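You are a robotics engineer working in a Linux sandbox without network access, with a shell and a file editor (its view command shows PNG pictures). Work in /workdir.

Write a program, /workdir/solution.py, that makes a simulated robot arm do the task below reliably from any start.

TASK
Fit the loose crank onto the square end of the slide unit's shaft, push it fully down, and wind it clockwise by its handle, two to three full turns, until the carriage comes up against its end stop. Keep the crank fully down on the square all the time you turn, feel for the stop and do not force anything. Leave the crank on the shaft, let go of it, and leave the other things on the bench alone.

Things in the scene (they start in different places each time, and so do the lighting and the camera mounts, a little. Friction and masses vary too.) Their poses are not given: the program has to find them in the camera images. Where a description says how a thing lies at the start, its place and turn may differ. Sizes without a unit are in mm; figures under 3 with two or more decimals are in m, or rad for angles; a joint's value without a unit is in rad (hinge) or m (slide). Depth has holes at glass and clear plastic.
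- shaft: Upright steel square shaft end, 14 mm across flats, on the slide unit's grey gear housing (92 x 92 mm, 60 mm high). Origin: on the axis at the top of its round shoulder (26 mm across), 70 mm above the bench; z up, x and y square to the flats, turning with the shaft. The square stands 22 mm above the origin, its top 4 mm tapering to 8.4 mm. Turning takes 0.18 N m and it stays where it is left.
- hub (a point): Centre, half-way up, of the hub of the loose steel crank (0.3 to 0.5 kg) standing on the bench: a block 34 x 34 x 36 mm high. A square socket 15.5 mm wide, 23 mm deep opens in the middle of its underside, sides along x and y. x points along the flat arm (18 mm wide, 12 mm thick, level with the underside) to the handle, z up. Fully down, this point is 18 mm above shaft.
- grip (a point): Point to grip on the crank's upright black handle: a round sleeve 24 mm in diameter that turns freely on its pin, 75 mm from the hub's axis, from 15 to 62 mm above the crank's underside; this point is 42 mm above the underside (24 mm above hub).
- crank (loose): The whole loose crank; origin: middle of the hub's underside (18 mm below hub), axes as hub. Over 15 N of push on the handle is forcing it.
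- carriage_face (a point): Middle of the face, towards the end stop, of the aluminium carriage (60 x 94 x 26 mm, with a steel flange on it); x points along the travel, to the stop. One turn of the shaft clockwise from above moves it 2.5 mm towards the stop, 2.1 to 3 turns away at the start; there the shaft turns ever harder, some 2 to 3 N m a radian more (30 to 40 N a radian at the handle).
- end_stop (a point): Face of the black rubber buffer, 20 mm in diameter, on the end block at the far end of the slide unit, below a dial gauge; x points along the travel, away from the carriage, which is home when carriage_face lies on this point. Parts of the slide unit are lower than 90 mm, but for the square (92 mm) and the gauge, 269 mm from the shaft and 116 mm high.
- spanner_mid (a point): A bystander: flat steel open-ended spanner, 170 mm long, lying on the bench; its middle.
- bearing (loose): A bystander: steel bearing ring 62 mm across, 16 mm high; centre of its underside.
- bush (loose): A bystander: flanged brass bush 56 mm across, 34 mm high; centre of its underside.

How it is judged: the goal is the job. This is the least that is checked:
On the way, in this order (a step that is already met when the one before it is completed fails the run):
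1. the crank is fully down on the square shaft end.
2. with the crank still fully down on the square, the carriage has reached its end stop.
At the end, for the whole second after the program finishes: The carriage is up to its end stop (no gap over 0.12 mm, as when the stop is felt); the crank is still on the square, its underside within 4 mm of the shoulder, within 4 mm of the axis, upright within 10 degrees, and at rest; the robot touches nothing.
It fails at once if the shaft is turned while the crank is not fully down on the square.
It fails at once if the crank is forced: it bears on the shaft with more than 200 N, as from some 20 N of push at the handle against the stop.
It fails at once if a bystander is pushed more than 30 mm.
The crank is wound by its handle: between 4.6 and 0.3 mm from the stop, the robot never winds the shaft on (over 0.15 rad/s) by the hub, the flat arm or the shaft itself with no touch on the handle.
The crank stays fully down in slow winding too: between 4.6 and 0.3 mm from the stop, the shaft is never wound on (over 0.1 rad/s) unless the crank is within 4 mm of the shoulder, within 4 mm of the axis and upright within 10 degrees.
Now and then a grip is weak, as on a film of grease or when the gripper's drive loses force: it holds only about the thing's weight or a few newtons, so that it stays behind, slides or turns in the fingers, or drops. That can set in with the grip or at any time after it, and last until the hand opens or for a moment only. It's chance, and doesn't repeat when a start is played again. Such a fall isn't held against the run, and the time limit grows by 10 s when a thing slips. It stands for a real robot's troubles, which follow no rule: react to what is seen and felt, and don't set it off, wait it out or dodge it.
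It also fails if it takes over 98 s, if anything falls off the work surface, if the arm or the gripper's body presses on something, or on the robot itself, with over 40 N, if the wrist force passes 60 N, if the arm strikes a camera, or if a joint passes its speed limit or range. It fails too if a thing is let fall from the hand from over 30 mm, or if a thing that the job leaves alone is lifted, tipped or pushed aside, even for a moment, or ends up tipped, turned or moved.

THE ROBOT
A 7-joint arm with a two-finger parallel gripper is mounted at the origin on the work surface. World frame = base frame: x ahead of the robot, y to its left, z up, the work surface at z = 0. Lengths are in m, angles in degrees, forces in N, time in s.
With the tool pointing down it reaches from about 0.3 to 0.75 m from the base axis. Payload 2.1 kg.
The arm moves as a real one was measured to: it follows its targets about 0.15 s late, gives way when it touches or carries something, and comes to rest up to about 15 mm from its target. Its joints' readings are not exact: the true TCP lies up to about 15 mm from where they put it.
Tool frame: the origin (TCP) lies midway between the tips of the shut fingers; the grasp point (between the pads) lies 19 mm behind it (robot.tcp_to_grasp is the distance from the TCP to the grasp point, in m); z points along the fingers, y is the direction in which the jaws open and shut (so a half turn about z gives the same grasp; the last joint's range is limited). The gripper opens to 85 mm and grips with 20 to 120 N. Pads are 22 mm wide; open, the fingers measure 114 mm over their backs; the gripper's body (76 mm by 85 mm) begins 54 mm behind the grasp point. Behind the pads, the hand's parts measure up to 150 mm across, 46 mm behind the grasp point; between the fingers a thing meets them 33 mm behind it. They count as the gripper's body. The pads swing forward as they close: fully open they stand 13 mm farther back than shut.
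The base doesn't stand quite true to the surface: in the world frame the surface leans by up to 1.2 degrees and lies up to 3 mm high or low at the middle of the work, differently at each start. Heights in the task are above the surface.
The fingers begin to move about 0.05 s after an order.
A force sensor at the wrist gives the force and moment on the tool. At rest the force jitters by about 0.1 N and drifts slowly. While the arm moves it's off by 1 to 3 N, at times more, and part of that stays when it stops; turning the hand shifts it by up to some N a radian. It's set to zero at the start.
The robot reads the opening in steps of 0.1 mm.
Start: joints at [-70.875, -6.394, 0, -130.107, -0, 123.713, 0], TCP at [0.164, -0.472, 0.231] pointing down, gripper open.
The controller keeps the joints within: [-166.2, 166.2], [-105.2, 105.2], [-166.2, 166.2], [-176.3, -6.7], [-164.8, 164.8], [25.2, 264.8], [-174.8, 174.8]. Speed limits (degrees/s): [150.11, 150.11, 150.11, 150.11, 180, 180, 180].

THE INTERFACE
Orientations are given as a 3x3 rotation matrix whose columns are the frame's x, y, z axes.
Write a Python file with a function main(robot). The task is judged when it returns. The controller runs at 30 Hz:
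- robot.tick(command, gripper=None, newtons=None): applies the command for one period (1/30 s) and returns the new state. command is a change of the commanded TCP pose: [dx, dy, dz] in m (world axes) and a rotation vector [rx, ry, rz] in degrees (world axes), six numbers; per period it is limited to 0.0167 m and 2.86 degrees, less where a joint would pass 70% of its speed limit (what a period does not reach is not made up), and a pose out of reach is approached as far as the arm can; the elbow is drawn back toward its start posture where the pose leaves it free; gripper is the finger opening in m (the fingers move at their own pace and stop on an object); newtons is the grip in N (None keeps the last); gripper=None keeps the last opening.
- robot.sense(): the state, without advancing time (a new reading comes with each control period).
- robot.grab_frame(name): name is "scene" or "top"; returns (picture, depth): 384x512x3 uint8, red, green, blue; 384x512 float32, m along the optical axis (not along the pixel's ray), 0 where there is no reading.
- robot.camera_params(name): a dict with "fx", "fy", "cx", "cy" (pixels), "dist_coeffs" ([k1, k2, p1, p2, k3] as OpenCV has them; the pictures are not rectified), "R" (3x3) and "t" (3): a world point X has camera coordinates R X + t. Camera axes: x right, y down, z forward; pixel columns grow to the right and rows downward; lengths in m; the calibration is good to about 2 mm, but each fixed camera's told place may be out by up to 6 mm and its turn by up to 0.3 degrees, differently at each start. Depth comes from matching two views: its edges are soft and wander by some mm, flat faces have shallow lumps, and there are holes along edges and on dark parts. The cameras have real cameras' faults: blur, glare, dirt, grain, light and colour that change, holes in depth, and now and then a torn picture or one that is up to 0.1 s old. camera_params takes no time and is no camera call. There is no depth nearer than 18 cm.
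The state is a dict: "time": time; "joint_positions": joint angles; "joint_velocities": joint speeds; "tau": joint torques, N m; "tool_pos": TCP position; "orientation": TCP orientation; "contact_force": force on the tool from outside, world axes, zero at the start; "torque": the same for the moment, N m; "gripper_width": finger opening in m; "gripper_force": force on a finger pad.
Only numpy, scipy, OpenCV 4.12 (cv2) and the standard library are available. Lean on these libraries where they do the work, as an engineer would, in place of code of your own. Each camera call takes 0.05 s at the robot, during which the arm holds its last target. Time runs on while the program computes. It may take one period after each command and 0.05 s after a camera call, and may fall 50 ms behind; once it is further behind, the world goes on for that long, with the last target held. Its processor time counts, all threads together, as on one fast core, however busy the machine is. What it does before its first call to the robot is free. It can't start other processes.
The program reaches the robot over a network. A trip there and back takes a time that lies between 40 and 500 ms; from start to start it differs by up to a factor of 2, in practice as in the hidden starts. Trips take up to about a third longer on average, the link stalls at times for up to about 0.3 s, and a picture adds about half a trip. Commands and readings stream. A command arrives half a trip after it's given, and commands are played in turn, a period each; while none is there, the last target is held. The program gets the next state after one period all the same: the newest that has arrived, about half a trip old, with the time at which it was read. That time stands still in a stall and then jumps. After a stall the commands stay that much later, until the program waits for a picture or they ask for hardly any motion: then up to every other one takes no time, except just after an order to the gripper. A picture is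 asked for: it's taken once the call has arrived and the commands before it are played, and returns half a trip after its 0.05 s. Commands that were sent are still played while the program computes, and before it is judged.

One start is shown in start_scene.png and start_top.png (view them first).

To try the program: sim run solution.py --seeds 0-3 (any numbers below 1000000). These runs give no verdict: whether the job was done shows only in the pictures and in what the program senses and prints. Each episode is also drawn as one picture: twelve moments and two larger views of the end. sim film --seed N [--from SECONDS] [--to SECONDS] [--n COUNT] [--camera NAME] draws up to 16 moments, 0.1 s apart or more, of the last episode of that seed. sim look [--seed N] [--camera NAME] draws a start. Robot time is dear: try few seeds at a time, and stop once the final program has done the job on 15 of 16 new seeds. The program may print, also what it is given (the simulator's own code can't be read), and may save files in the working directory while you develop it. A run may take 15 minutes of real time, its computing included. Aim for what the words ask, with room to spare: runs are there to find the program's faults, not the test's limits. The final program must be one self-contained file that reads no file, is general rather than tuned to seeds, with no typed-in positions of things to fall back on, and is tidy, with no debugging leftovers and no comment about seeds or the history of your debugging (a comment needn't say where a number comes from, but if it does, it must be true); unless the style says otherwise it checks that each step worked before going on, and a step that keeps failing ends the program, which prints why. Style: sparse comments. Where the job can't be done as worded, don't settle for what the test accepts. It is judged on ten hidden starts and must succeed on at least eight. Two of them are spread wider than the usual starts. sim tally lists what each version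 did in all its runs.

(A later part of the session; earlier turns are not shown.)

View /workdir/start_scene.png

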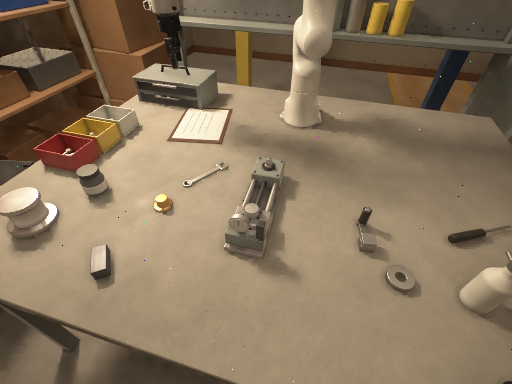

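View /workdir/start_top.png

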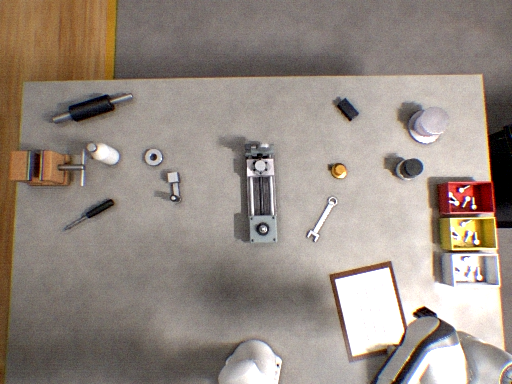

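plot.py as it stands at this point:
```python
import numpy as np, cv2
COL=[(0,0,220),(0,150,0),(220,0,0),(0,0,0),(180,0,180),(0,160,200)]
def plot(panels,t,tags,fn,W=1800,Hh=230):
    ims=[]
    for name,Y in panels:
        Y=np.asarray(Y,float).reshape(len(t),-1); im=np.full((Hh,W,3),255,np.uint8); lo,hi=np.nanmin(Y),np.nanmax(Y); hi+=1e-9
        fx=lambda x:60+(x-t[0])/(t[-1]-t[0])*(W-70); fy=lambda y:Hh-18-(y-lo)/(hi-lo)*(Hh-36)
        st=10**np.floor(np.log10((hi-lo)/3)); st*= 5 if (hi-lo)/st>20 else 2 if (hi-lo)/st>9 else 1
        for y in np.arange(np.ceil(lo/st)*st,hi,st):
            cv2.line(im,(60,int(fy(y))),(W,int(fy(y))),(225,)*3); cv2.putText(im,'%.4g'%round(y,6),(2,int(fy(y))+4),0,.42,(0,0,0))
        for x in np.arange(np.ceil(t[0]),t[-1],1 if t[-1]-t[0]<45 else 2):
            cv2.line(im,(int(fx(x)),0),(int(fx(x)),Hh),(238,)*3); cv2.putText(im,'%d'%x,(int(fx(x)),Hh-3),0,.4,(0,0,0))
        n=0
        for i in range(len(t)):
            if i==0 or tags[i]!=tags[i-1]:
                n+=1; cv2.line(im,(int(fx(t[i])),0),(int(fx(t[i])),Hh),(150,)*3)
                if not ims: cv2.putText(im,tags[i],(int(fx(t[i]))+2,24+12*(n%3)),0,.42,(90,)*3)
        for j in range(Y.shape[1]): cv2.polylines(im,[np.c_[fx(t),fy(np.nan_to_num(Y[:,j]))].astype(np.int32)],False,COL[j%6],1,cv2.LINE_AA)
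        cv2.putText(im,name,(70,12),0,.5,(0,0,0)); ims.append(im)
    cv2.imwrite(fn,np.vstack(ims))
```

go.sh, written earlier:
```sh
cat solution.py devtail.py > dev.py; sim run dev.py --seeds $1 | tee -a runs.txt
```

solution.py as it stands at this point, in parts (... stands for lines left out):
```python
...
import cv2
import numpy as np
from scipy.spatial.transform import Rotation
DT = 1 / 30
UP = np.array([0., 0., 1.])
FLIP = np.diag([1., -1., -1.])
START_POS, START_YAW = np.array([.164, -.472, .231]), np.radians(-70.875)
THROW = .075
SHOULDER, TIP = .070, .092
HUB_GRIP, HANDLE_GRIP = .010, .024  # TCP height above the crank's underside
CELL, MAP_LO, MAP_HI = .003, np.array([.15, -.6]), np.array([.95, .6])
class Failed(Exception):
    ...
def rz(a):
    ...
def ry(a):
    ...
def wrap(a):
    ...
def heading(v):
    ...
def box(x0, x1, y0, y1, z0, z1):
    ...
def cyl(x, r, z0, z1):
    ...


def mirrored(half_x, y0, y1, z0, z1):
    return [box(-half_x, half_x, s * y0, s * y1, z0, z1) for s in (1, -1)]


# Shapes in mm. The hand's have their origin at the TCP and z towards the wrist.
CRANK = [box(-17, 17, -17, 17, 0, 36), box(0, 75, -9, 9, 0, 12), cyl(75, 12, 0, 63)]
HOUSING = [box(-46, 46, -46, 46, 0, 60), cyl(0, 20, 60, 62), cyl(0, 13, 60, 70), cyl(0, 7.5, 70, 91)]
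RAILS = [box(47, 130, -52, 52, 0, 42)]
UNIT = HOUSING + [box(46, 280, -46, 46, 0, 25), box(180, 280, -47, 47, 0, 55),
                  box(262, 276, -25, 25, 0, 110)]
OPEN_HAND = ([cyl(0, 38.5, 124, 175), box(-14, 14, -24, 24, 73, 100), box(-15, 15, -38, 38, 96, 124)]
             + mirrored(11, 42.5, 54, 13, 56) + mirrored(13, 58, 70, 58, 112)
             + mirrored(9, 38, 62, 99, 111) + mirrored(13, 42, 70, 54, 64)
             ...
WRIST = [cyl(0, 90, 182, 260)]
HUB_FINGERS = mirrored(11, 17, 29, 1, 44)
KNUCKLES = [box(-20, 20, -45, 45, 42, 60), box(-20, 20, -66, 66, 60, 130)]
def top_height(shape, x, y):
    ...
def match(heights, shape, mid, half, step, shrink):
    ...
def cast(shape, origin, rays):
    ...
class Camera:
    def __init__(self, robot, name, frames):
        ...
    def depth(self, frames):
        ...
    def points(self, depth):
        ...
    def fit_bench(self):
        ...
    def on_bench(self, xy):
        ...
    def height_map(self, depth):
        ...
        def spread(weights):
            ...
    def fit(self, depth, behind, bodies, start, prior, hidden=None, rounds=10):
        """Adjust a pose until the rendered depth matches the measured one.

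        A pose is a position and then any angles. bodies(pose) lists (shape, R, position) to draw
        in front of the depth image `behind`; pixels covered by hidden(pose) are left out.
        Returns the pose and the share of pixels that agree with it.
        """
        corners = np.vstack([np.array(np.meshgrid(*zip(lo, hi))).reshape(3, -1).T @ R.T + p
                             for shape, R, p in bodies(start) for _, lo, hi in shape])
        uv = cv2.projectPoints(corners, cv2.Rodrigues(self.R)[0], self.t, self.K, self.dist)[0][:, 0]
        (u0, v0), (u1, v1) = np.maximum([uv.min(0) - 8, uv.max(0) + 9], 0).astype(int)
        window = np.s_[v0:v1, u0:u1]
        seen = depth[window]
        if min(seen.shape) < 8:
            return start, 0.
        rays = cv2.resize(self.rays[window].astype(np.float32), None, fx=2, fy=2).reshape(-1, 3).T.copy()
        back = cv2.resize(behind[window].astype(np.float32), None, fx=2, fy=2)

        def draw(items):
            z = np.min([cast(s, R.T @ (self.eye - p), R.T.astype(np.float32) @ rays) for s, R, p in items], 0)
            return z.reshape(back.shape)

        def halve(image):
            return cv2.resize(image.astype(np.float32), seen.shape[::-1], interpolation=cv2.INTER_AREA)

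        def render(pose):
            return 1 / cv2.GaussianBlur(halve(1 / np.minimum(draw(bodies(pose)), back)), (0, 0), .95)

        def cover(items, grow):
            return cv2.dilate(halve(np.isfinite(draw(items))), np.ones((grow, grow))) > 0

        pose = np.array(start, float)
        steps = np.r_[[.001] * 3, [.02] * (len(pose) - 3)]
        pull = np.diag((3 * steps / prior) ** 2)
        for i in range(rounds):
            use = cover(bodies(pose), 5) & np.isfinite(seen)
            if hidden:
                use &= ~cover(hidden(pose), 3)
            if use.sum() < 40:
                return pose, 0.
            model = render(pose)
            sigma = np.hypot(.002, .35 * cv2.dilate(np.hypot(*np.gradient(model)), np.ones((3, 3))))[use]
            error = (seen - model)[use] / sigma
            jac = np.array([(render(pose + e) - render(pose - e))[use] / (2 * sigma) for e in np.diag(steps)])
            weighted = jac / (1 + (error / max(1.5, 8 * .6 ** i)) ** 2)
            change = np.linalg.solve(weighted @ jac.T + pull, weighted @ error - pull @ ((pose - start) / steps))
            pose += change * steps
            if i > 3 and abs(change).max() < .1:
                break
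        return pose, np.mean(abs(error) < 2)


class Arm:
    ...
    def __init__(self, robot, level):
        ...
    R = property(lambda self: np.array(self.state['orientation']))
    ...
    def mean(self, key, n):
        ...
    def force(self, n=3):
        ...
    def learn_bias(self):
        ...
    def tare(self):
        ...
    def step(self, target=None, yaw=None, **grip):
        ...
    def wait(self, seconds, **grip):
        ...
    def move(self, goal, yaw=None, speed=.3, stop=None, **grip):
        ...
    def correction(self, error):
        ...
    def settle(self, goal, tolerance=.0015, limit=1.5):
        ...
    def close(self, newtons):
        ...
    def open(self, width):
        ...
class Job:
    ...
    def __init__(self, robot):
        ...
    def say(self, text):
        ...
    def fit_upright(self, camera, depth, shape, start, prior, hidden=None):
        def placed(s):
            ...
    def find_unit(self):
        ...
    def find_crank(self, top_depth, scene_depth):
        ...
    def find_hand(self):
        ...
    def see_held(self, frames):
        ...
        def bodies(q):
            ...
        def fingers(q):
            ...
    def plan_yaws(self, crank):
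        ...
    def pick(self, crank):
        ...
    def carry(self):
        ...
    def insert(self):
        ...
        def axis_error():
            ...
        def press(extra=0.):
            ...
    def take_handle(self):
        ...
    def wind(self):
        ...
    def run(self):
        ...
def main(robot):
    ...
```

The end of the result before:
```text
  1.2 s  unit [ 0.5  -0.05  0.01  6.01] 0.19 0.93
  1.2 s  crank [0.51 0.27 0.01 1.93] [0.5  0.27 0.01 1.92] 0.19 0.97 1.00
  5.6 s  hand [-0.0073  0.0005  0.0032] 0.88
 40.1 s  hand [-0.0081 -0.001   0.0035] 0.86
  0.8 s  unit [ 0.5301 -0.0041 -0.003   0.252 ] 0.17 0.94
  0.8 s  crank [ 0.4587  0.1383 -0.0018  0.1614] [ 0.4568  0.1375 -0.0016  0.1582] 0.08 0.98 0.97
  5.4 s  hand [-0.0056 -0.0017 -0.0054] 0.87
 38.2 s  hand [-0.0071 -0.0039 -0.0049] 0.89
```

```bash
cd /workdir; cat > pl.py <<'E'
from plot import *
import pickle,sys
from scipy.spatial.transform import Rotation as Rot
d=pickle.load(open('data/r_%s.pkl'%sys.argv[1],'rb')); L=d['log']; J=d['job']
L=[l for l in L if float(sys.argv[2])<=l[3]['time']<=float(sys.argv[3])]
g=lambda k:np.array([l[3][k] for l in L]); t=g('time'); C=np.array([l[1] for l in L]); P=g('tool_pos'); F=np.array([l[4] for l in L])
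E=np.array([Rot.from_matrix(l[3]['orientation']@l[2].T).as_rotvec(degrees=True) for l in L]); M=g('torque'); R=g('orientation')
yaw=np.degrees(np.unwrap(np.arctan2(R[:,1,0],R[:,0,0]))); tags=[l[0] for l in L]; W=np.c_[g('gripper_width')*1e3,g('gripper_force')]
if len(sys.argv)>4 and sys.argv[4]=='w':
    c=J['axis']+.024*J['up']; p=P-c; q=C-c; a=np.unwrap(np.arctan2(p[:,1],p[:,0])); u=np.c_[np.cos(a),np.sin(a)]
    rot=lambda F:np.c_[(F[:,:2]*u).sum(1),F[:,1]*u[:,0]-F[:,0]*u[:,1],F[:,2]]
    plot([('turns',(a[0]-a)/2/np.pi),('r,z',np.clip(np.c_[np.hypot(*p[:,:2].T)-.075,p@J['up']]*1e3,-8,8)),('cmd r t z',np.clip(rot(q-p)*1e3,-35,25)),('F r t z',rot(F)),('rot err',np.clip(E,-4,4)),('w',W)],t,tags,'a.png')
else:
    s=J.get('seat_guess',P[-1]) if len(sys.argv)==4 else P[0]
    lim=12 if len(sys.argv)==4 else 500
    plot([('xy, cmd',np.clip(np.c_[(P-s)[:,:2],(C-s)[:,:2]]*1e3,-lim,lim)),('z',np.c_[P[:,2]-s[2],C[:,2]-s[2]]*1e3),('yaw',yaw),('F',F),('M',M-M[0]),('Mz',(M-M[0])[:,2]),('w',W)],t,tags,'a.png',Hh=200)
E
sh go.sh 0-1
```

```text
seed 0: ran (40.81 s, 0.34 s of it while the program computed)
  peaks (forces smoothed over 0.04 s; joint_speed as a share of its limit): {'wrist_N': 39.54, 'joint_speed': 0.34}
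  printed:
      1.6 s  unit [ 0.5041 -0.0547  0.0081  6.0047] 0.19 0.95
      1.6 s  crank [0.5054 0.2664 0.012  1.9249] [0.5048 0.2672 0.013  1.9197] 0.19 0.97 0.99
      6.1 s  hand [-0.0082 -0.0007  0.0044] 0.85
      8.9 s  grip 0.0326 [ 0.0023  0.0021 -0.0015] [-3.6 -2.1  6.5]
      9.8 s  weight 3.72
     14.0 s  held [-4.7 -0.6 39.1] pitch -4.5 fingers [1.5 2. ] off [-9.   1.4  6.4] 0.96
     17.1 s  touch depth 4.6 err [ 0.4 -0.2 -0. ]
     18.2 s  drop at 0.8
     18.9 s  seated [-1.  -0.1 15.8] F [-2.5  1.  14.2]
     19.5 s  held [-1.  -0.5 16.2] pitch -3.2 fingers [1.8 3.2] off [-9.6  1.5  8.1] 0.97
     24.9 s  handle 0.0000 [0.0013 0.0031 0.0016] [ 0.3 -0.1 -0.1]
     36.4 s  stop at 1.82 turns, drag 0.2, 12.0
     37.5 s  [1.7 3.9 1. ]
    saved 41400
seed 1: ran (41.44 s, 0.28 s of it while the program computed)
  peaks (forces smoothed over 0.04 s; joint_speed as a share of its limit): {'wrist_N': 11.79, 'joint_speed': 0.38}
  printed:
      1.2 s  unit [ 0.5303 -0.0037 -0.0032  0.2383] 0.17 0.94
      1.2 s  crank [ 0.4586  0.1387 -0.002   0.1539] [ 0.457   0.1379 -0.0016  0.1582] 0.08 0.98 0.98
      5.2 s  hand [-0.0071 -0.0034 -0.0051] 0.87
      7.8 s  grip 0.0326 [ 0.0024  0.0002 -0.0012] [-3.3 -1.8  7.5]
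      8.6 s  weight 3.99
     13.2 s  held [-1.4 -1.2 37.1] pitch -4.2 fingers [2.5 2.1] off [-6.1 -2.5 -3.4] 0.94
     16.4 s  touch depth 7.2 err [-0.   0.4 -0. ]
     17.1 s  drop at 1.3
     17.9 s  seated [-0.7 -0.8  0. ] F [-3.  -0.7 10.4]
     18.4 s  held [-2.4 -0.5  1. ] pitch -1.4 fingers [0.7 1.8] off [-7.1 -1.6 -2.7] 0.98
     22.4 s  handle 0.0229 [ 0.0006 -0.0002  0.0013] [-0.1  0.   0.1]
     37.2 s  stop at 2.20 turns, drag 2.9, 6.7
     38.1 s  [-0.   4.8  2.8]
    saved 20746
seed 0 drawn, picture: /workdir/pics/film_8_0.png
seed 1 drawn, picture: /workdir/pics/film_8_1.png
2 run
```

```bash
cd /workdir; python3 pl.py 41400 13 26; cp a.png b.png; python3 pl.py 20746 13 20; cp a.png c.png; python3 pl.py 20746 21 40 w
```

View /workdir/b.png

View /workdir/c.png

View /workdir/a.png

View /workdir/pics/film_8_0.png

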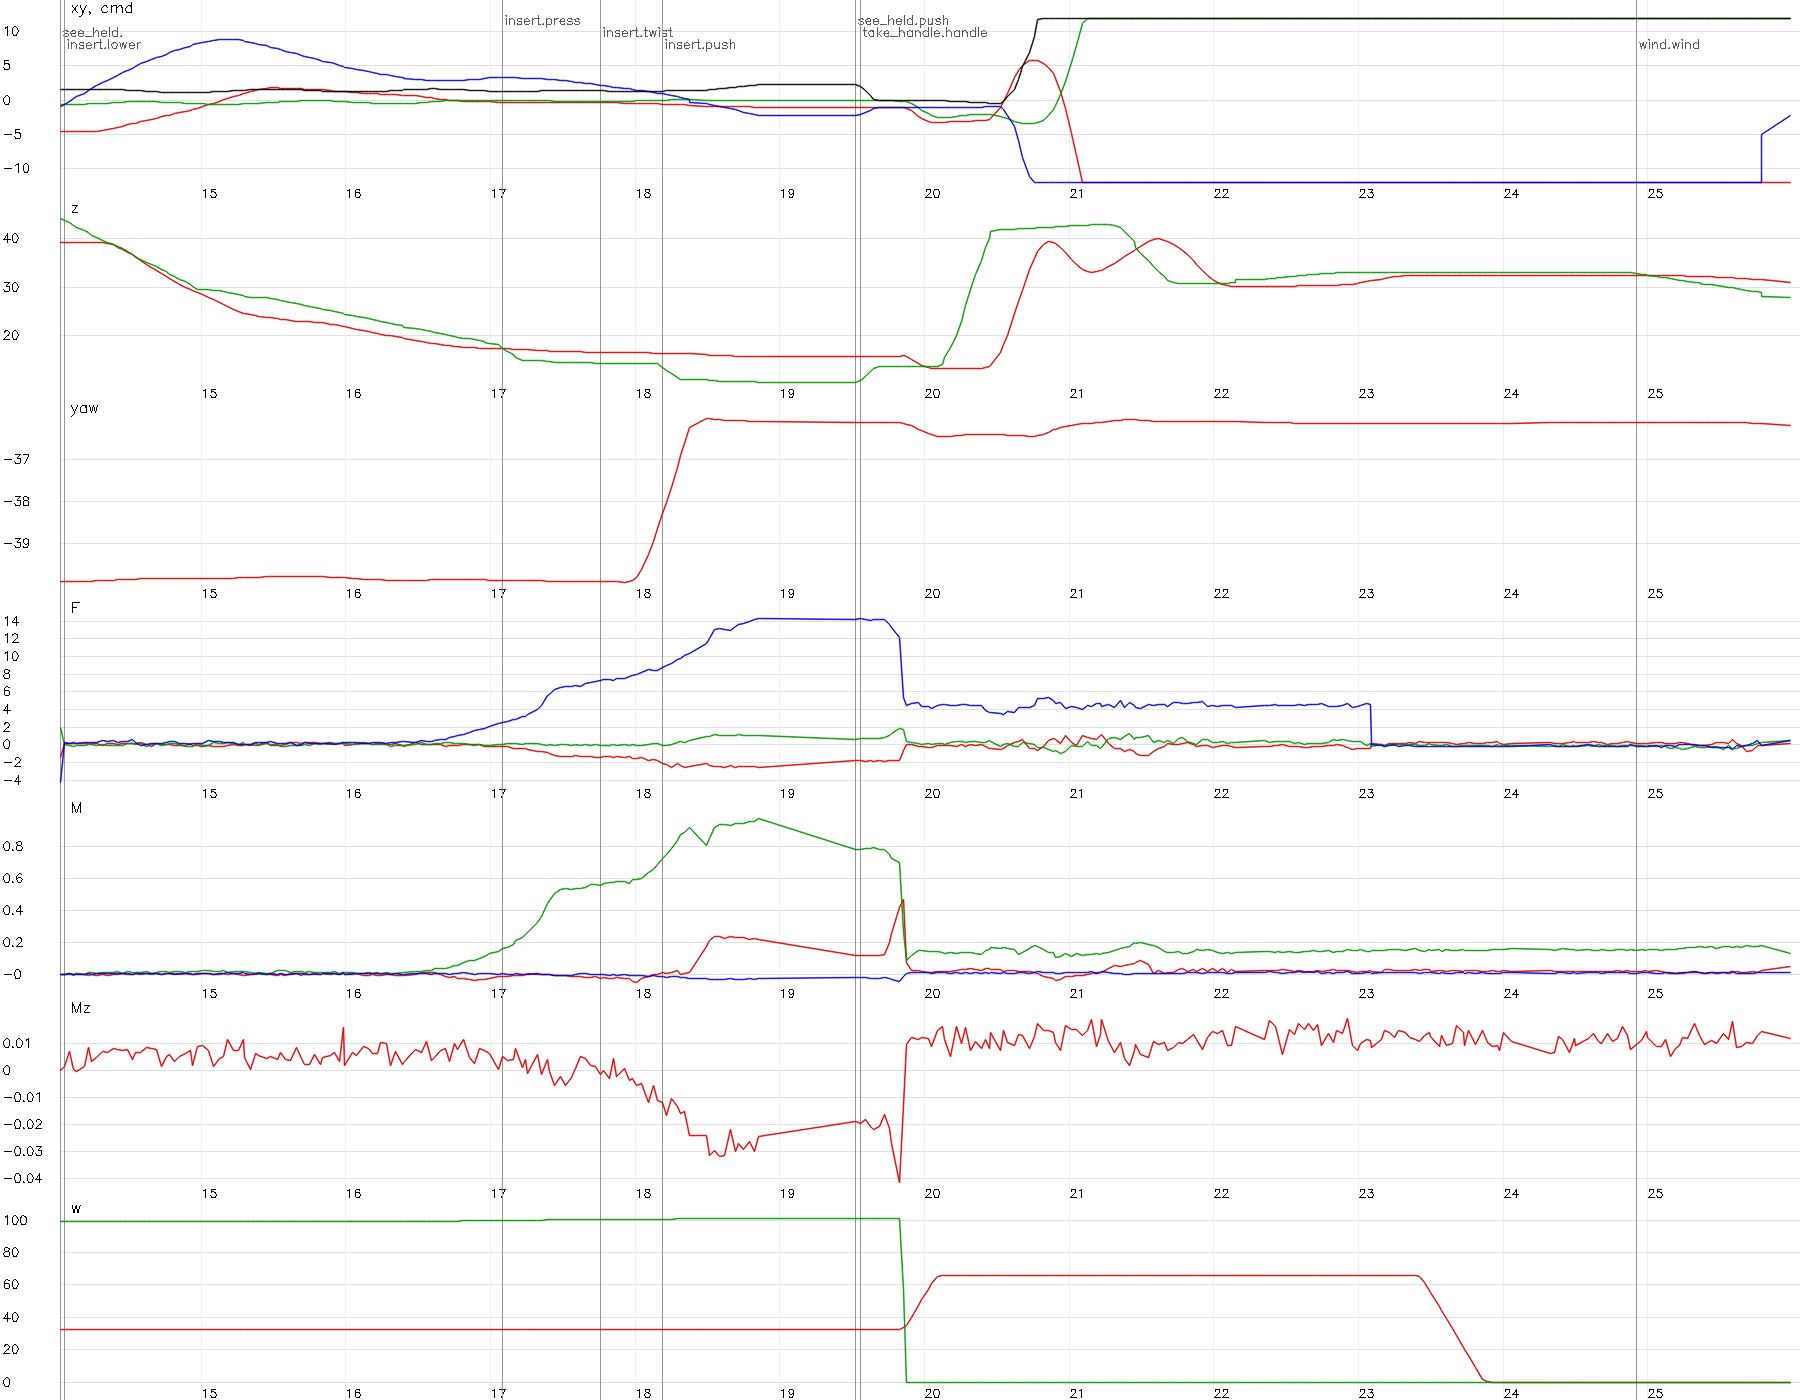

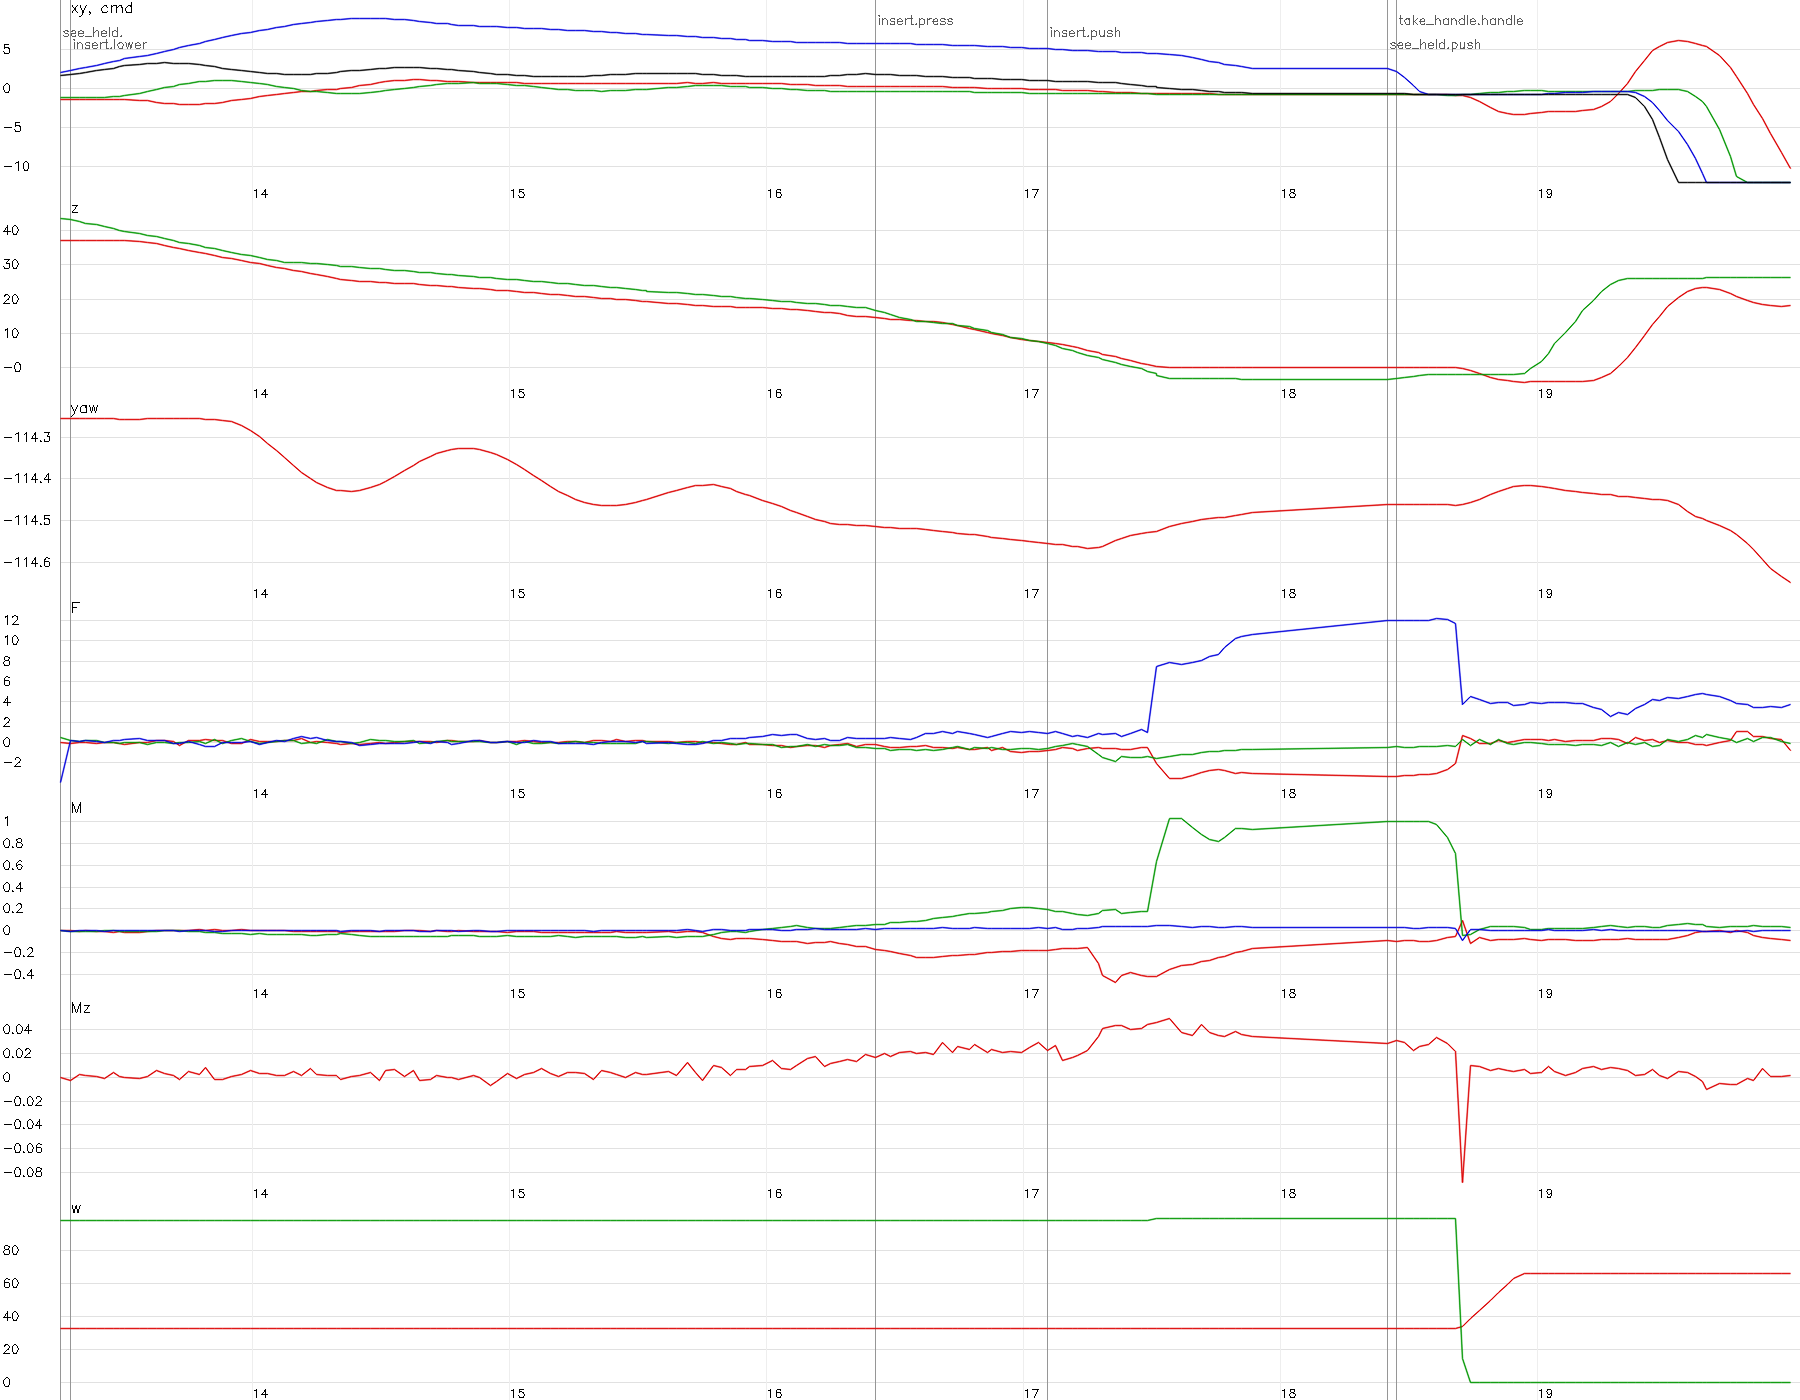

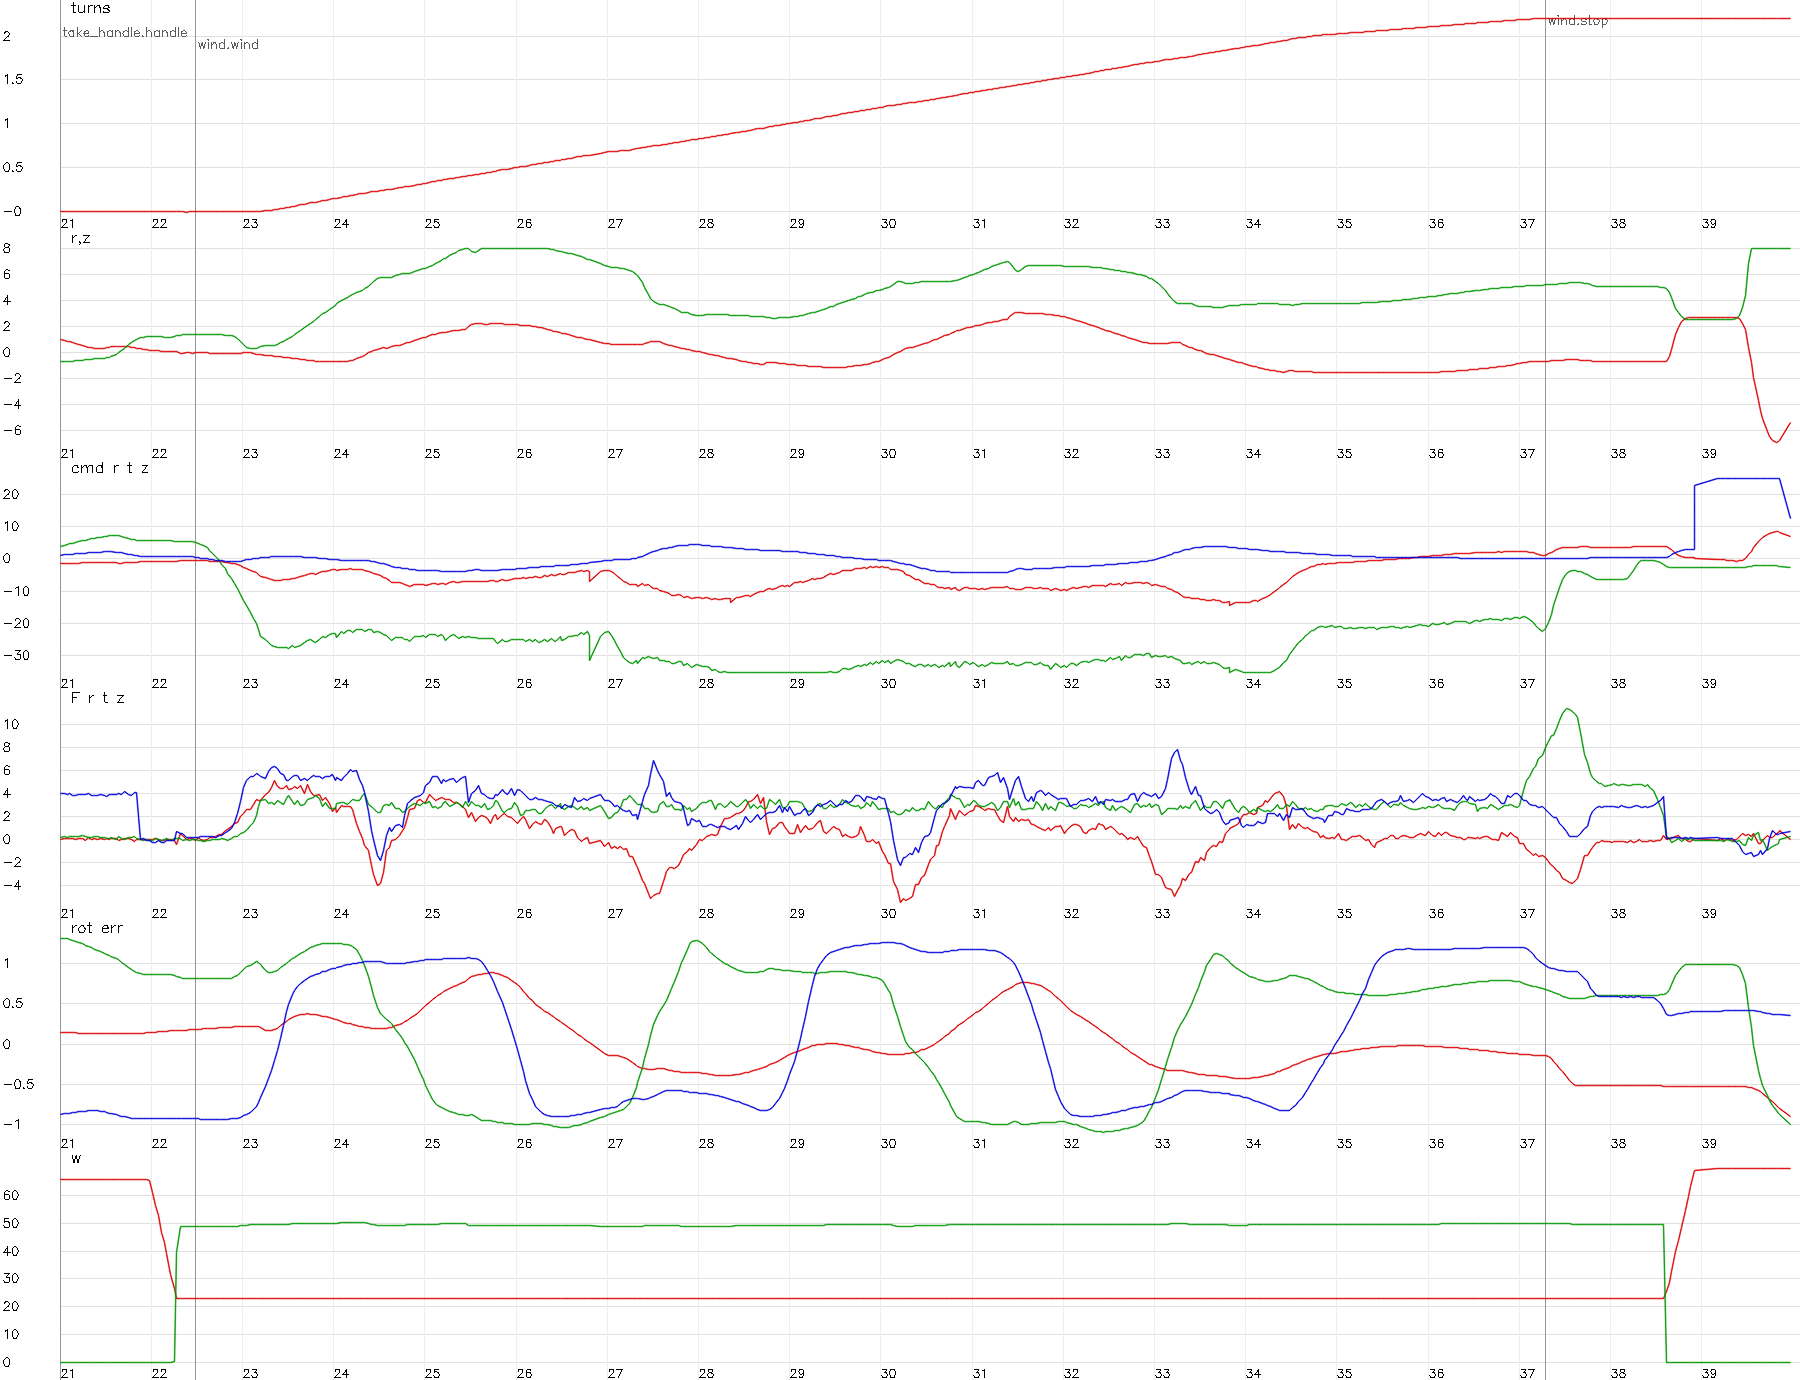

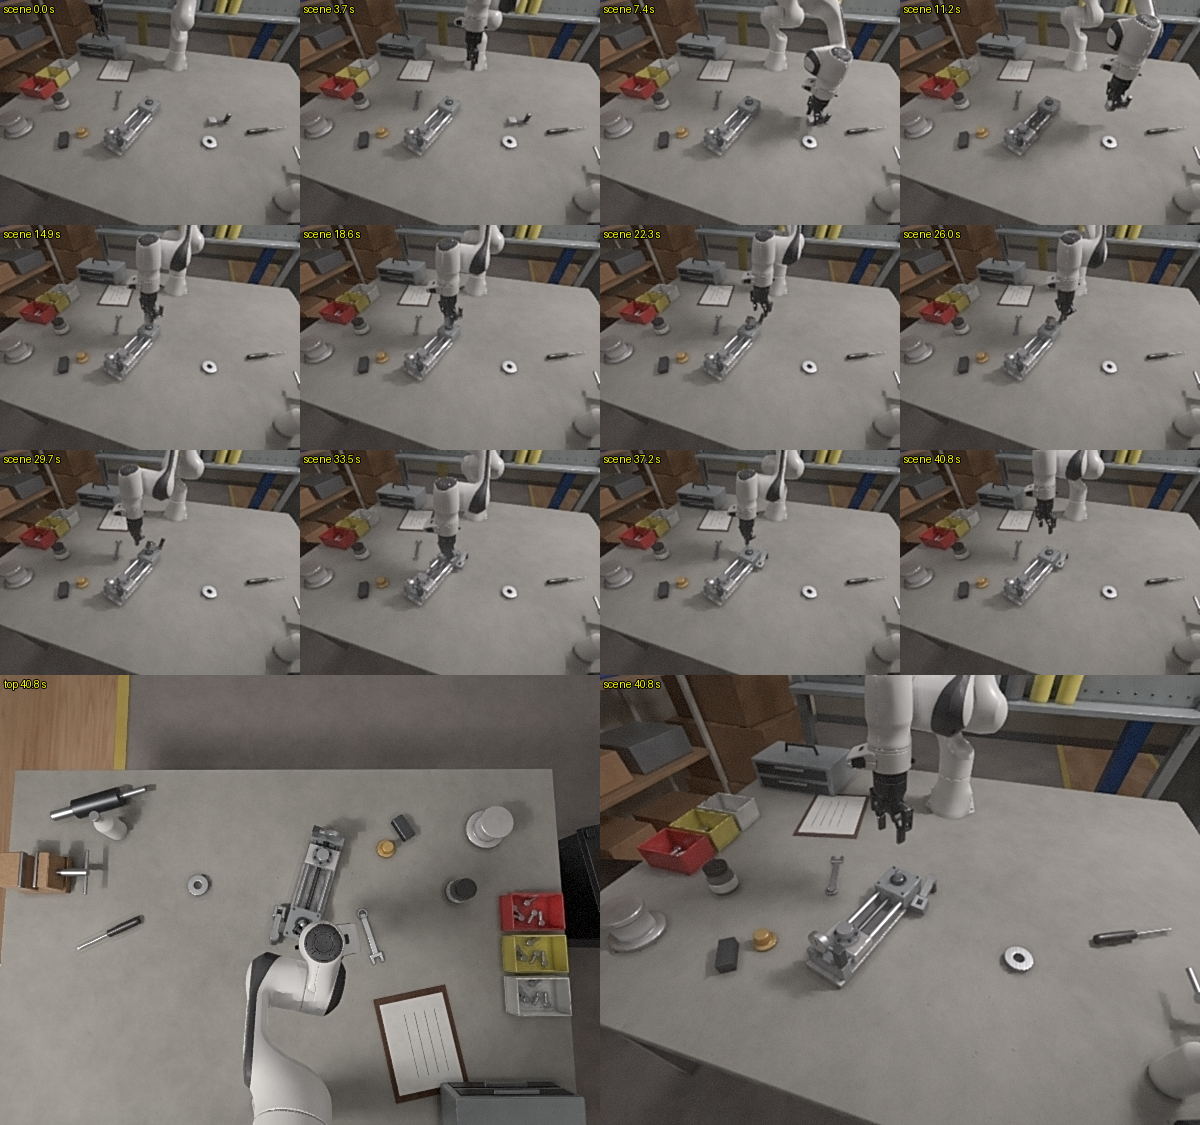

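```bash
cd /workdir; cat > replay.py <<'E'
import pickle,numpy as np,cv2,sys,importlib
class Fake:
    def __init__(s,d): s.d=d; s.i=0; s.st=d['frames'][0][1]
    def camera_params(s,n): return s.d['cam'][n]
    def grab_frame(s,n):
        m,s.st,f=s.d['frames'][s.i]; assert m==n,(s.i,m,n); s.i+=1; return f
    def sense(s): return s.st
    def tick(s,c,**k): return s.st
src=open('solution.py').read().replace("        return pose, np.mean(abs(error) < 2)","        res=np.zeros(seen.shape); res[use]=error; DBG.append((seen,model,res,window))\n        return pose, np.mean(abs(error) < 2)")
class S: pass
ns={'DBG':[]}; exec(src,ns); S=type('S',(),{k:(staticmethod(v) if type(v).__name__=='function' else v) for k,v in ns.items()})
def show(dbg,rgb,size=(220,220)):
    D,M,res,w=dbg; lo=M.min(); f=lambda a:cv2.resize(cv2.applyColorMap(np.clip(np.nan_to_num(a)*255,0,255).astype(np.uint8),cv2.COLORMAP_TURBO),size,interpolation=0)
    return np.hstack([cv2.resize(rgb[w][...,::-1],size,interpolation=cv2.INTER_CUBIC),f((D-lo)/.2),f((M-lo)/.2),f(res/8+.5)])
E
cat > t7.py <<'E'
from replay import *
rows=[]
for name in sys.argv[1:]:
    d=pickle.load(open(f'data/r_{name}.pkl','rb')); r=Fake(d); j=S.Job(r); j.find_unit(); j.find_hand(); j.flip=d['job']['flip']
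    for n in (5,3):
        j.see_held(n); rows.append(show(S.DBG[-1],d['frames'][r.i-1][2][0],(440,330)))
cv2.imwrite('a.png',np.vstack(rows))
E
python3 t7.py 41400 20746
```

View /workdir/a.png

```text
  1.6 s  unit [ 0.5041 -0.0547  0.0081  6.0047] 0.19 0.95
  6.1 s  hand [-0.0082 -0.0007  0.0044] 0.85
 14.0 s  held [-4.3 -0.4 39.2] pitch -5.0 fingers [2.1 2.6] off [-8.9  2.   7.1] 0.96
 19.5 s  held [-1.  -0.4 16.2] pitch -3.2 fingers [1.8 3.3] off [-9.6  1.5  8.2] 0.97
  1.2 s  unit [ 0.5303 -0.0037 -0.0032  0.2383] 0.17 0.94
  5.2 s  hand [-0.0071 -0.0034 -0.0051] 0.87
 13.2 s  held [-1.4 -1.2 37. ] pitch -4.3 fingers [2.5 3.2] off [-6.1 -2.5 -2.4] 0.94
 18.4 s  held [-2.4 -0.5  0.9] pitch -1.4 fingers [0.8 2. ] off [-7.1 -1.6 -2.5] 0.98
```

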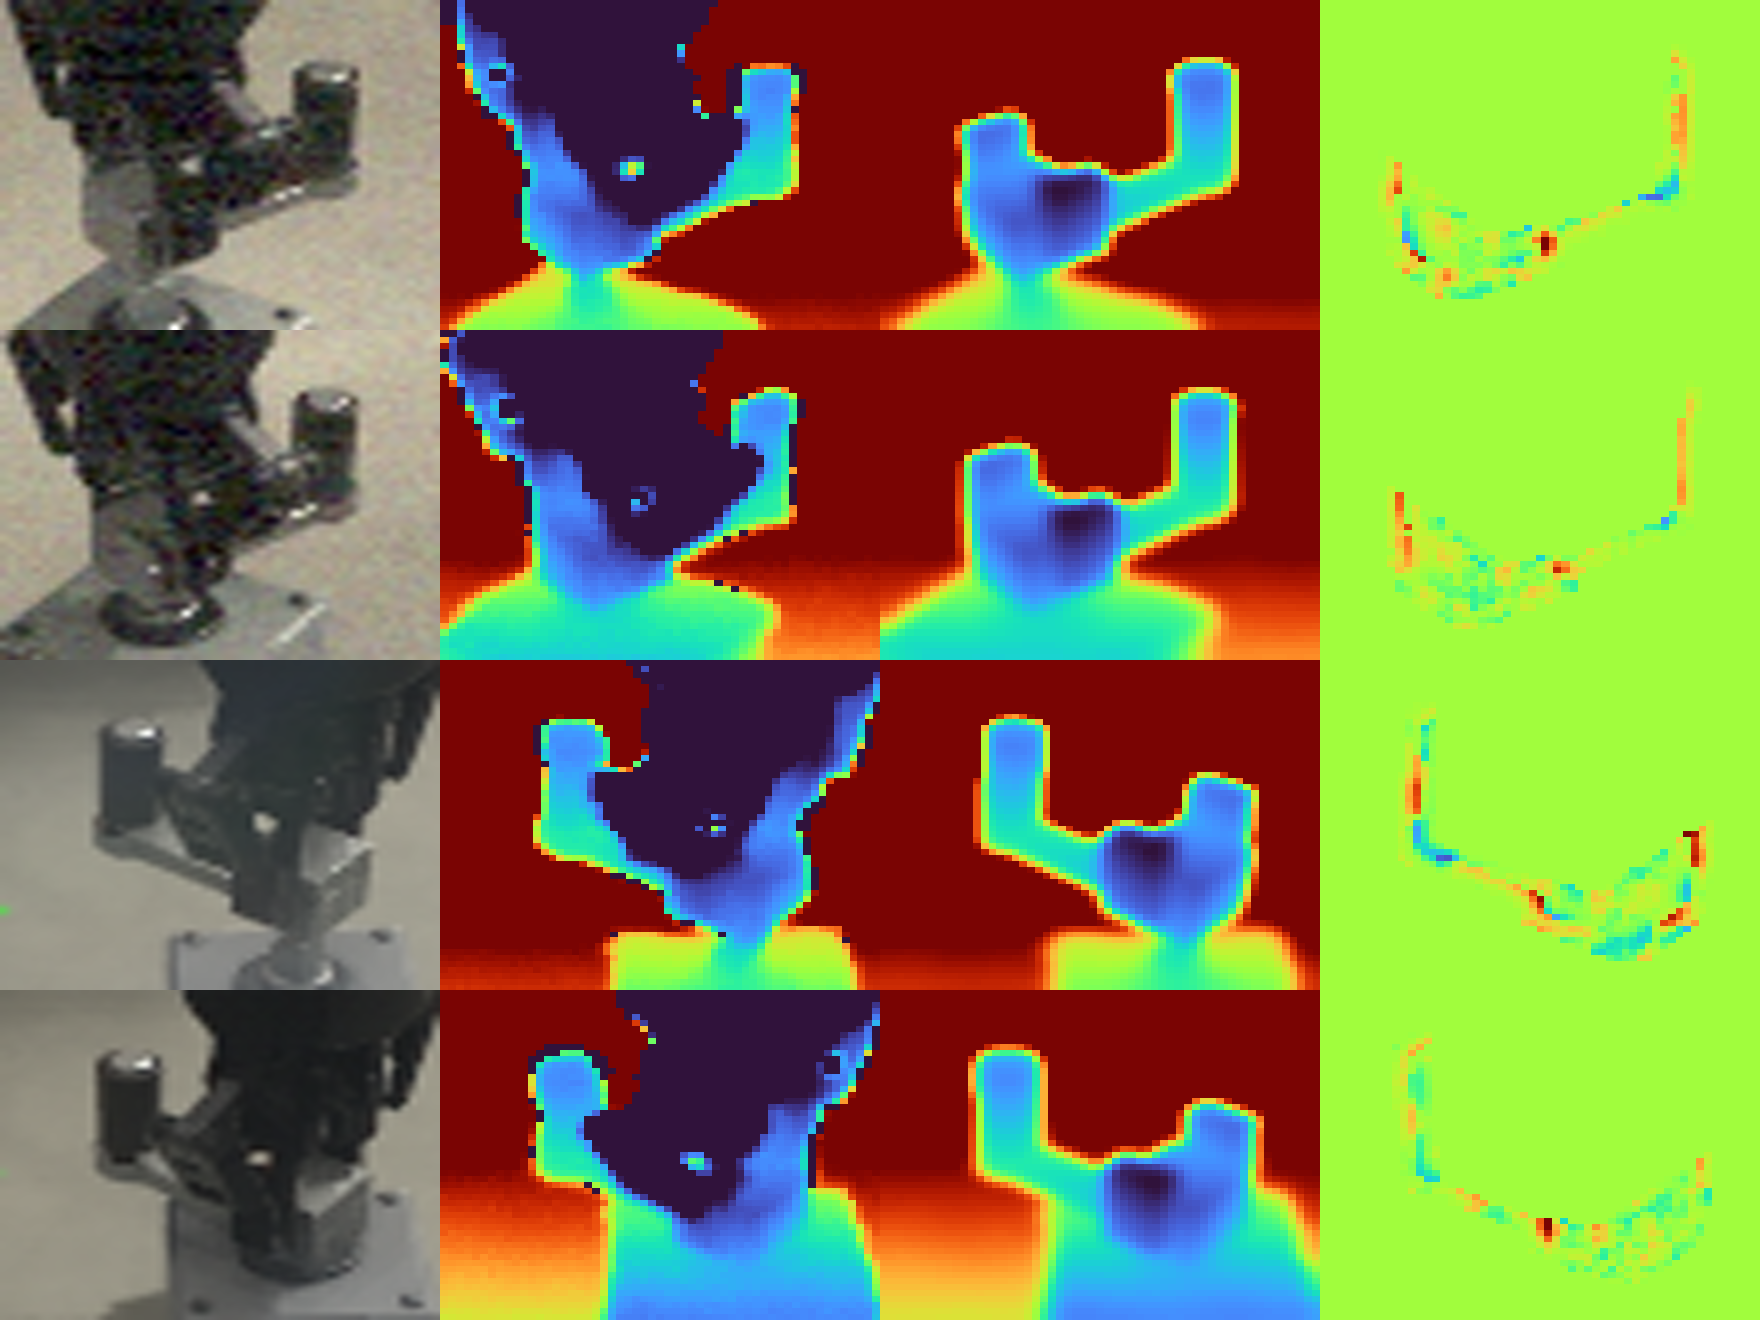

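```bash
cd /workdir; cat > t8.py <<'E'
import pickle,numpy as np,cv2
base=open('solution.py').read().replace("        return pose, np.mean(abs(error) < 2)","        DBG.append(np.mean(np.log1p(((seen - model)[use]/np.hypot(.002,.35*cv2.dilate(np.hypot(*np.gradient(np.nan_to_num(seen,nan=0)*0+model)),np.ones((3,3))))[use]/1.5)**2)))\n        return pose, np.mean(abs(error) < 2)")
class Fake:
    def __init__(s,d): s.d=d; s.i=0
    def camera_params(s,n): return s.d[n]['p']
    def grab_frame(s,n): s.i+=1; return s.d[n]['f'][s.i%5]
    def sense(s): return {'orientation':np.eye(3),'time':0}
DS=[pickle.load(open(f'data/p_{n}.pkl','rb')) for n in ['41400','20746','53670','32485']]
INV="1 / cv2.GaussianBlur(halve(1 / np.minimum(draw(bodies(pose)), back)), (0, 0), .95)"
def run(tag,*reps):
    src=base
    for a,b in reps: assert a in src,a; src=src.replace(a,b)
    ns={'DBG':[]}; exec(src,ns); ns['Job'].say=lambda s,t:0; z=[]
    for d in DS:
        j=ns['Job'](Fake(d)); j.find_unit(); c=j.find_crank(j.top.first,j.scene.first); z.append([(p[2]-j.scene.on_bench(p)[2])*1e3 for p in (j.unit,c)])
    print(tag,np.round(np.reshape(ns['DBG'],(4,4)).mean(0),4),np.round(np.mean(z,0),2))
run('base')
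lin=lambda s:(INV,"cv2.GaussianBlur(halve(np.minimum(draw(bodies(pose)), back)), (0, 0), %s)"%s)
for s in (.8,.95,1.1): run('lin%s'%s,lin(s))
L=lin(.95)
for h in (61,62,64,65): run('h%d'%h,L,('cyl(75, 12, 0, 63)','cyl(75, 12, 0, %d)'%h))
for r in (11,12,13,14,15): run('boss%d'%r,L,('cyl(75, 12, 0, 63)','cyl(75, 12, 15, 62), cyl(75, 7, 0, 64), cyl(75,%d,0,12)'%r))
for r in (45,45.5,46.5): run('hous%s'%r,L,('box(-46, 46, -46, 46, 0, 60)','box(-{0},{0},-{0},{0},0,60)'.format(r)))
E
python3 t8.py
```

```text
base [0.2729 0.2295 0.2394 0.1455] [-0.4  -0.76]
lin0.8 [0.2767 0.2075 0.23   0.1248] [-0.35 -0.75]
lin0.95 [0.2737 0.2177 0.2373 0.1401] [-0.35 -0.66]
lin1.1 [0.2816 0.2398 0.2565 0.1698] [-0.32 -0.55]
h61 [0.2737 0.2177 0.2367 0.14  ] [-0.35 -0.25]
h62 [0.2737 0.2177 0.238  0.139 ] [-0.35 -0.51]
h64 [0.2737 0.2177 0.2403 0.1489] [-0.35 -0.84]
h65 [0.2737 0.2177 0.2476 0.1609] [-0.35 -0.95]
boss11 [0.2737 0.2177 0.2343 0.1443] [-0.35 -0.52]
boss12 [0.2737 0.2177 0.2358 0.1359] [-0.35 -0.52]
boss13 [0.2737 0.2177 0.2384 0.1284] [-0.35 -0.55]
boss14 [0.2737 0.2177 0.2407 0.1251] [-0.35 -0.57]
boss15 [0.2737 0.2177 0.2459 0.1308] [-0.35 -0.66]
hous45 [0.2946 0.165  0.2373 0.1399] [-0.11 -0.65]
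hous45.5 [0.2757 0.1848 0.2373 0.1401] [-0.25 -0.67]
hous46.5 [0.277  0.2564 0.2373 0.1402] [-0.44 -0.66]
```

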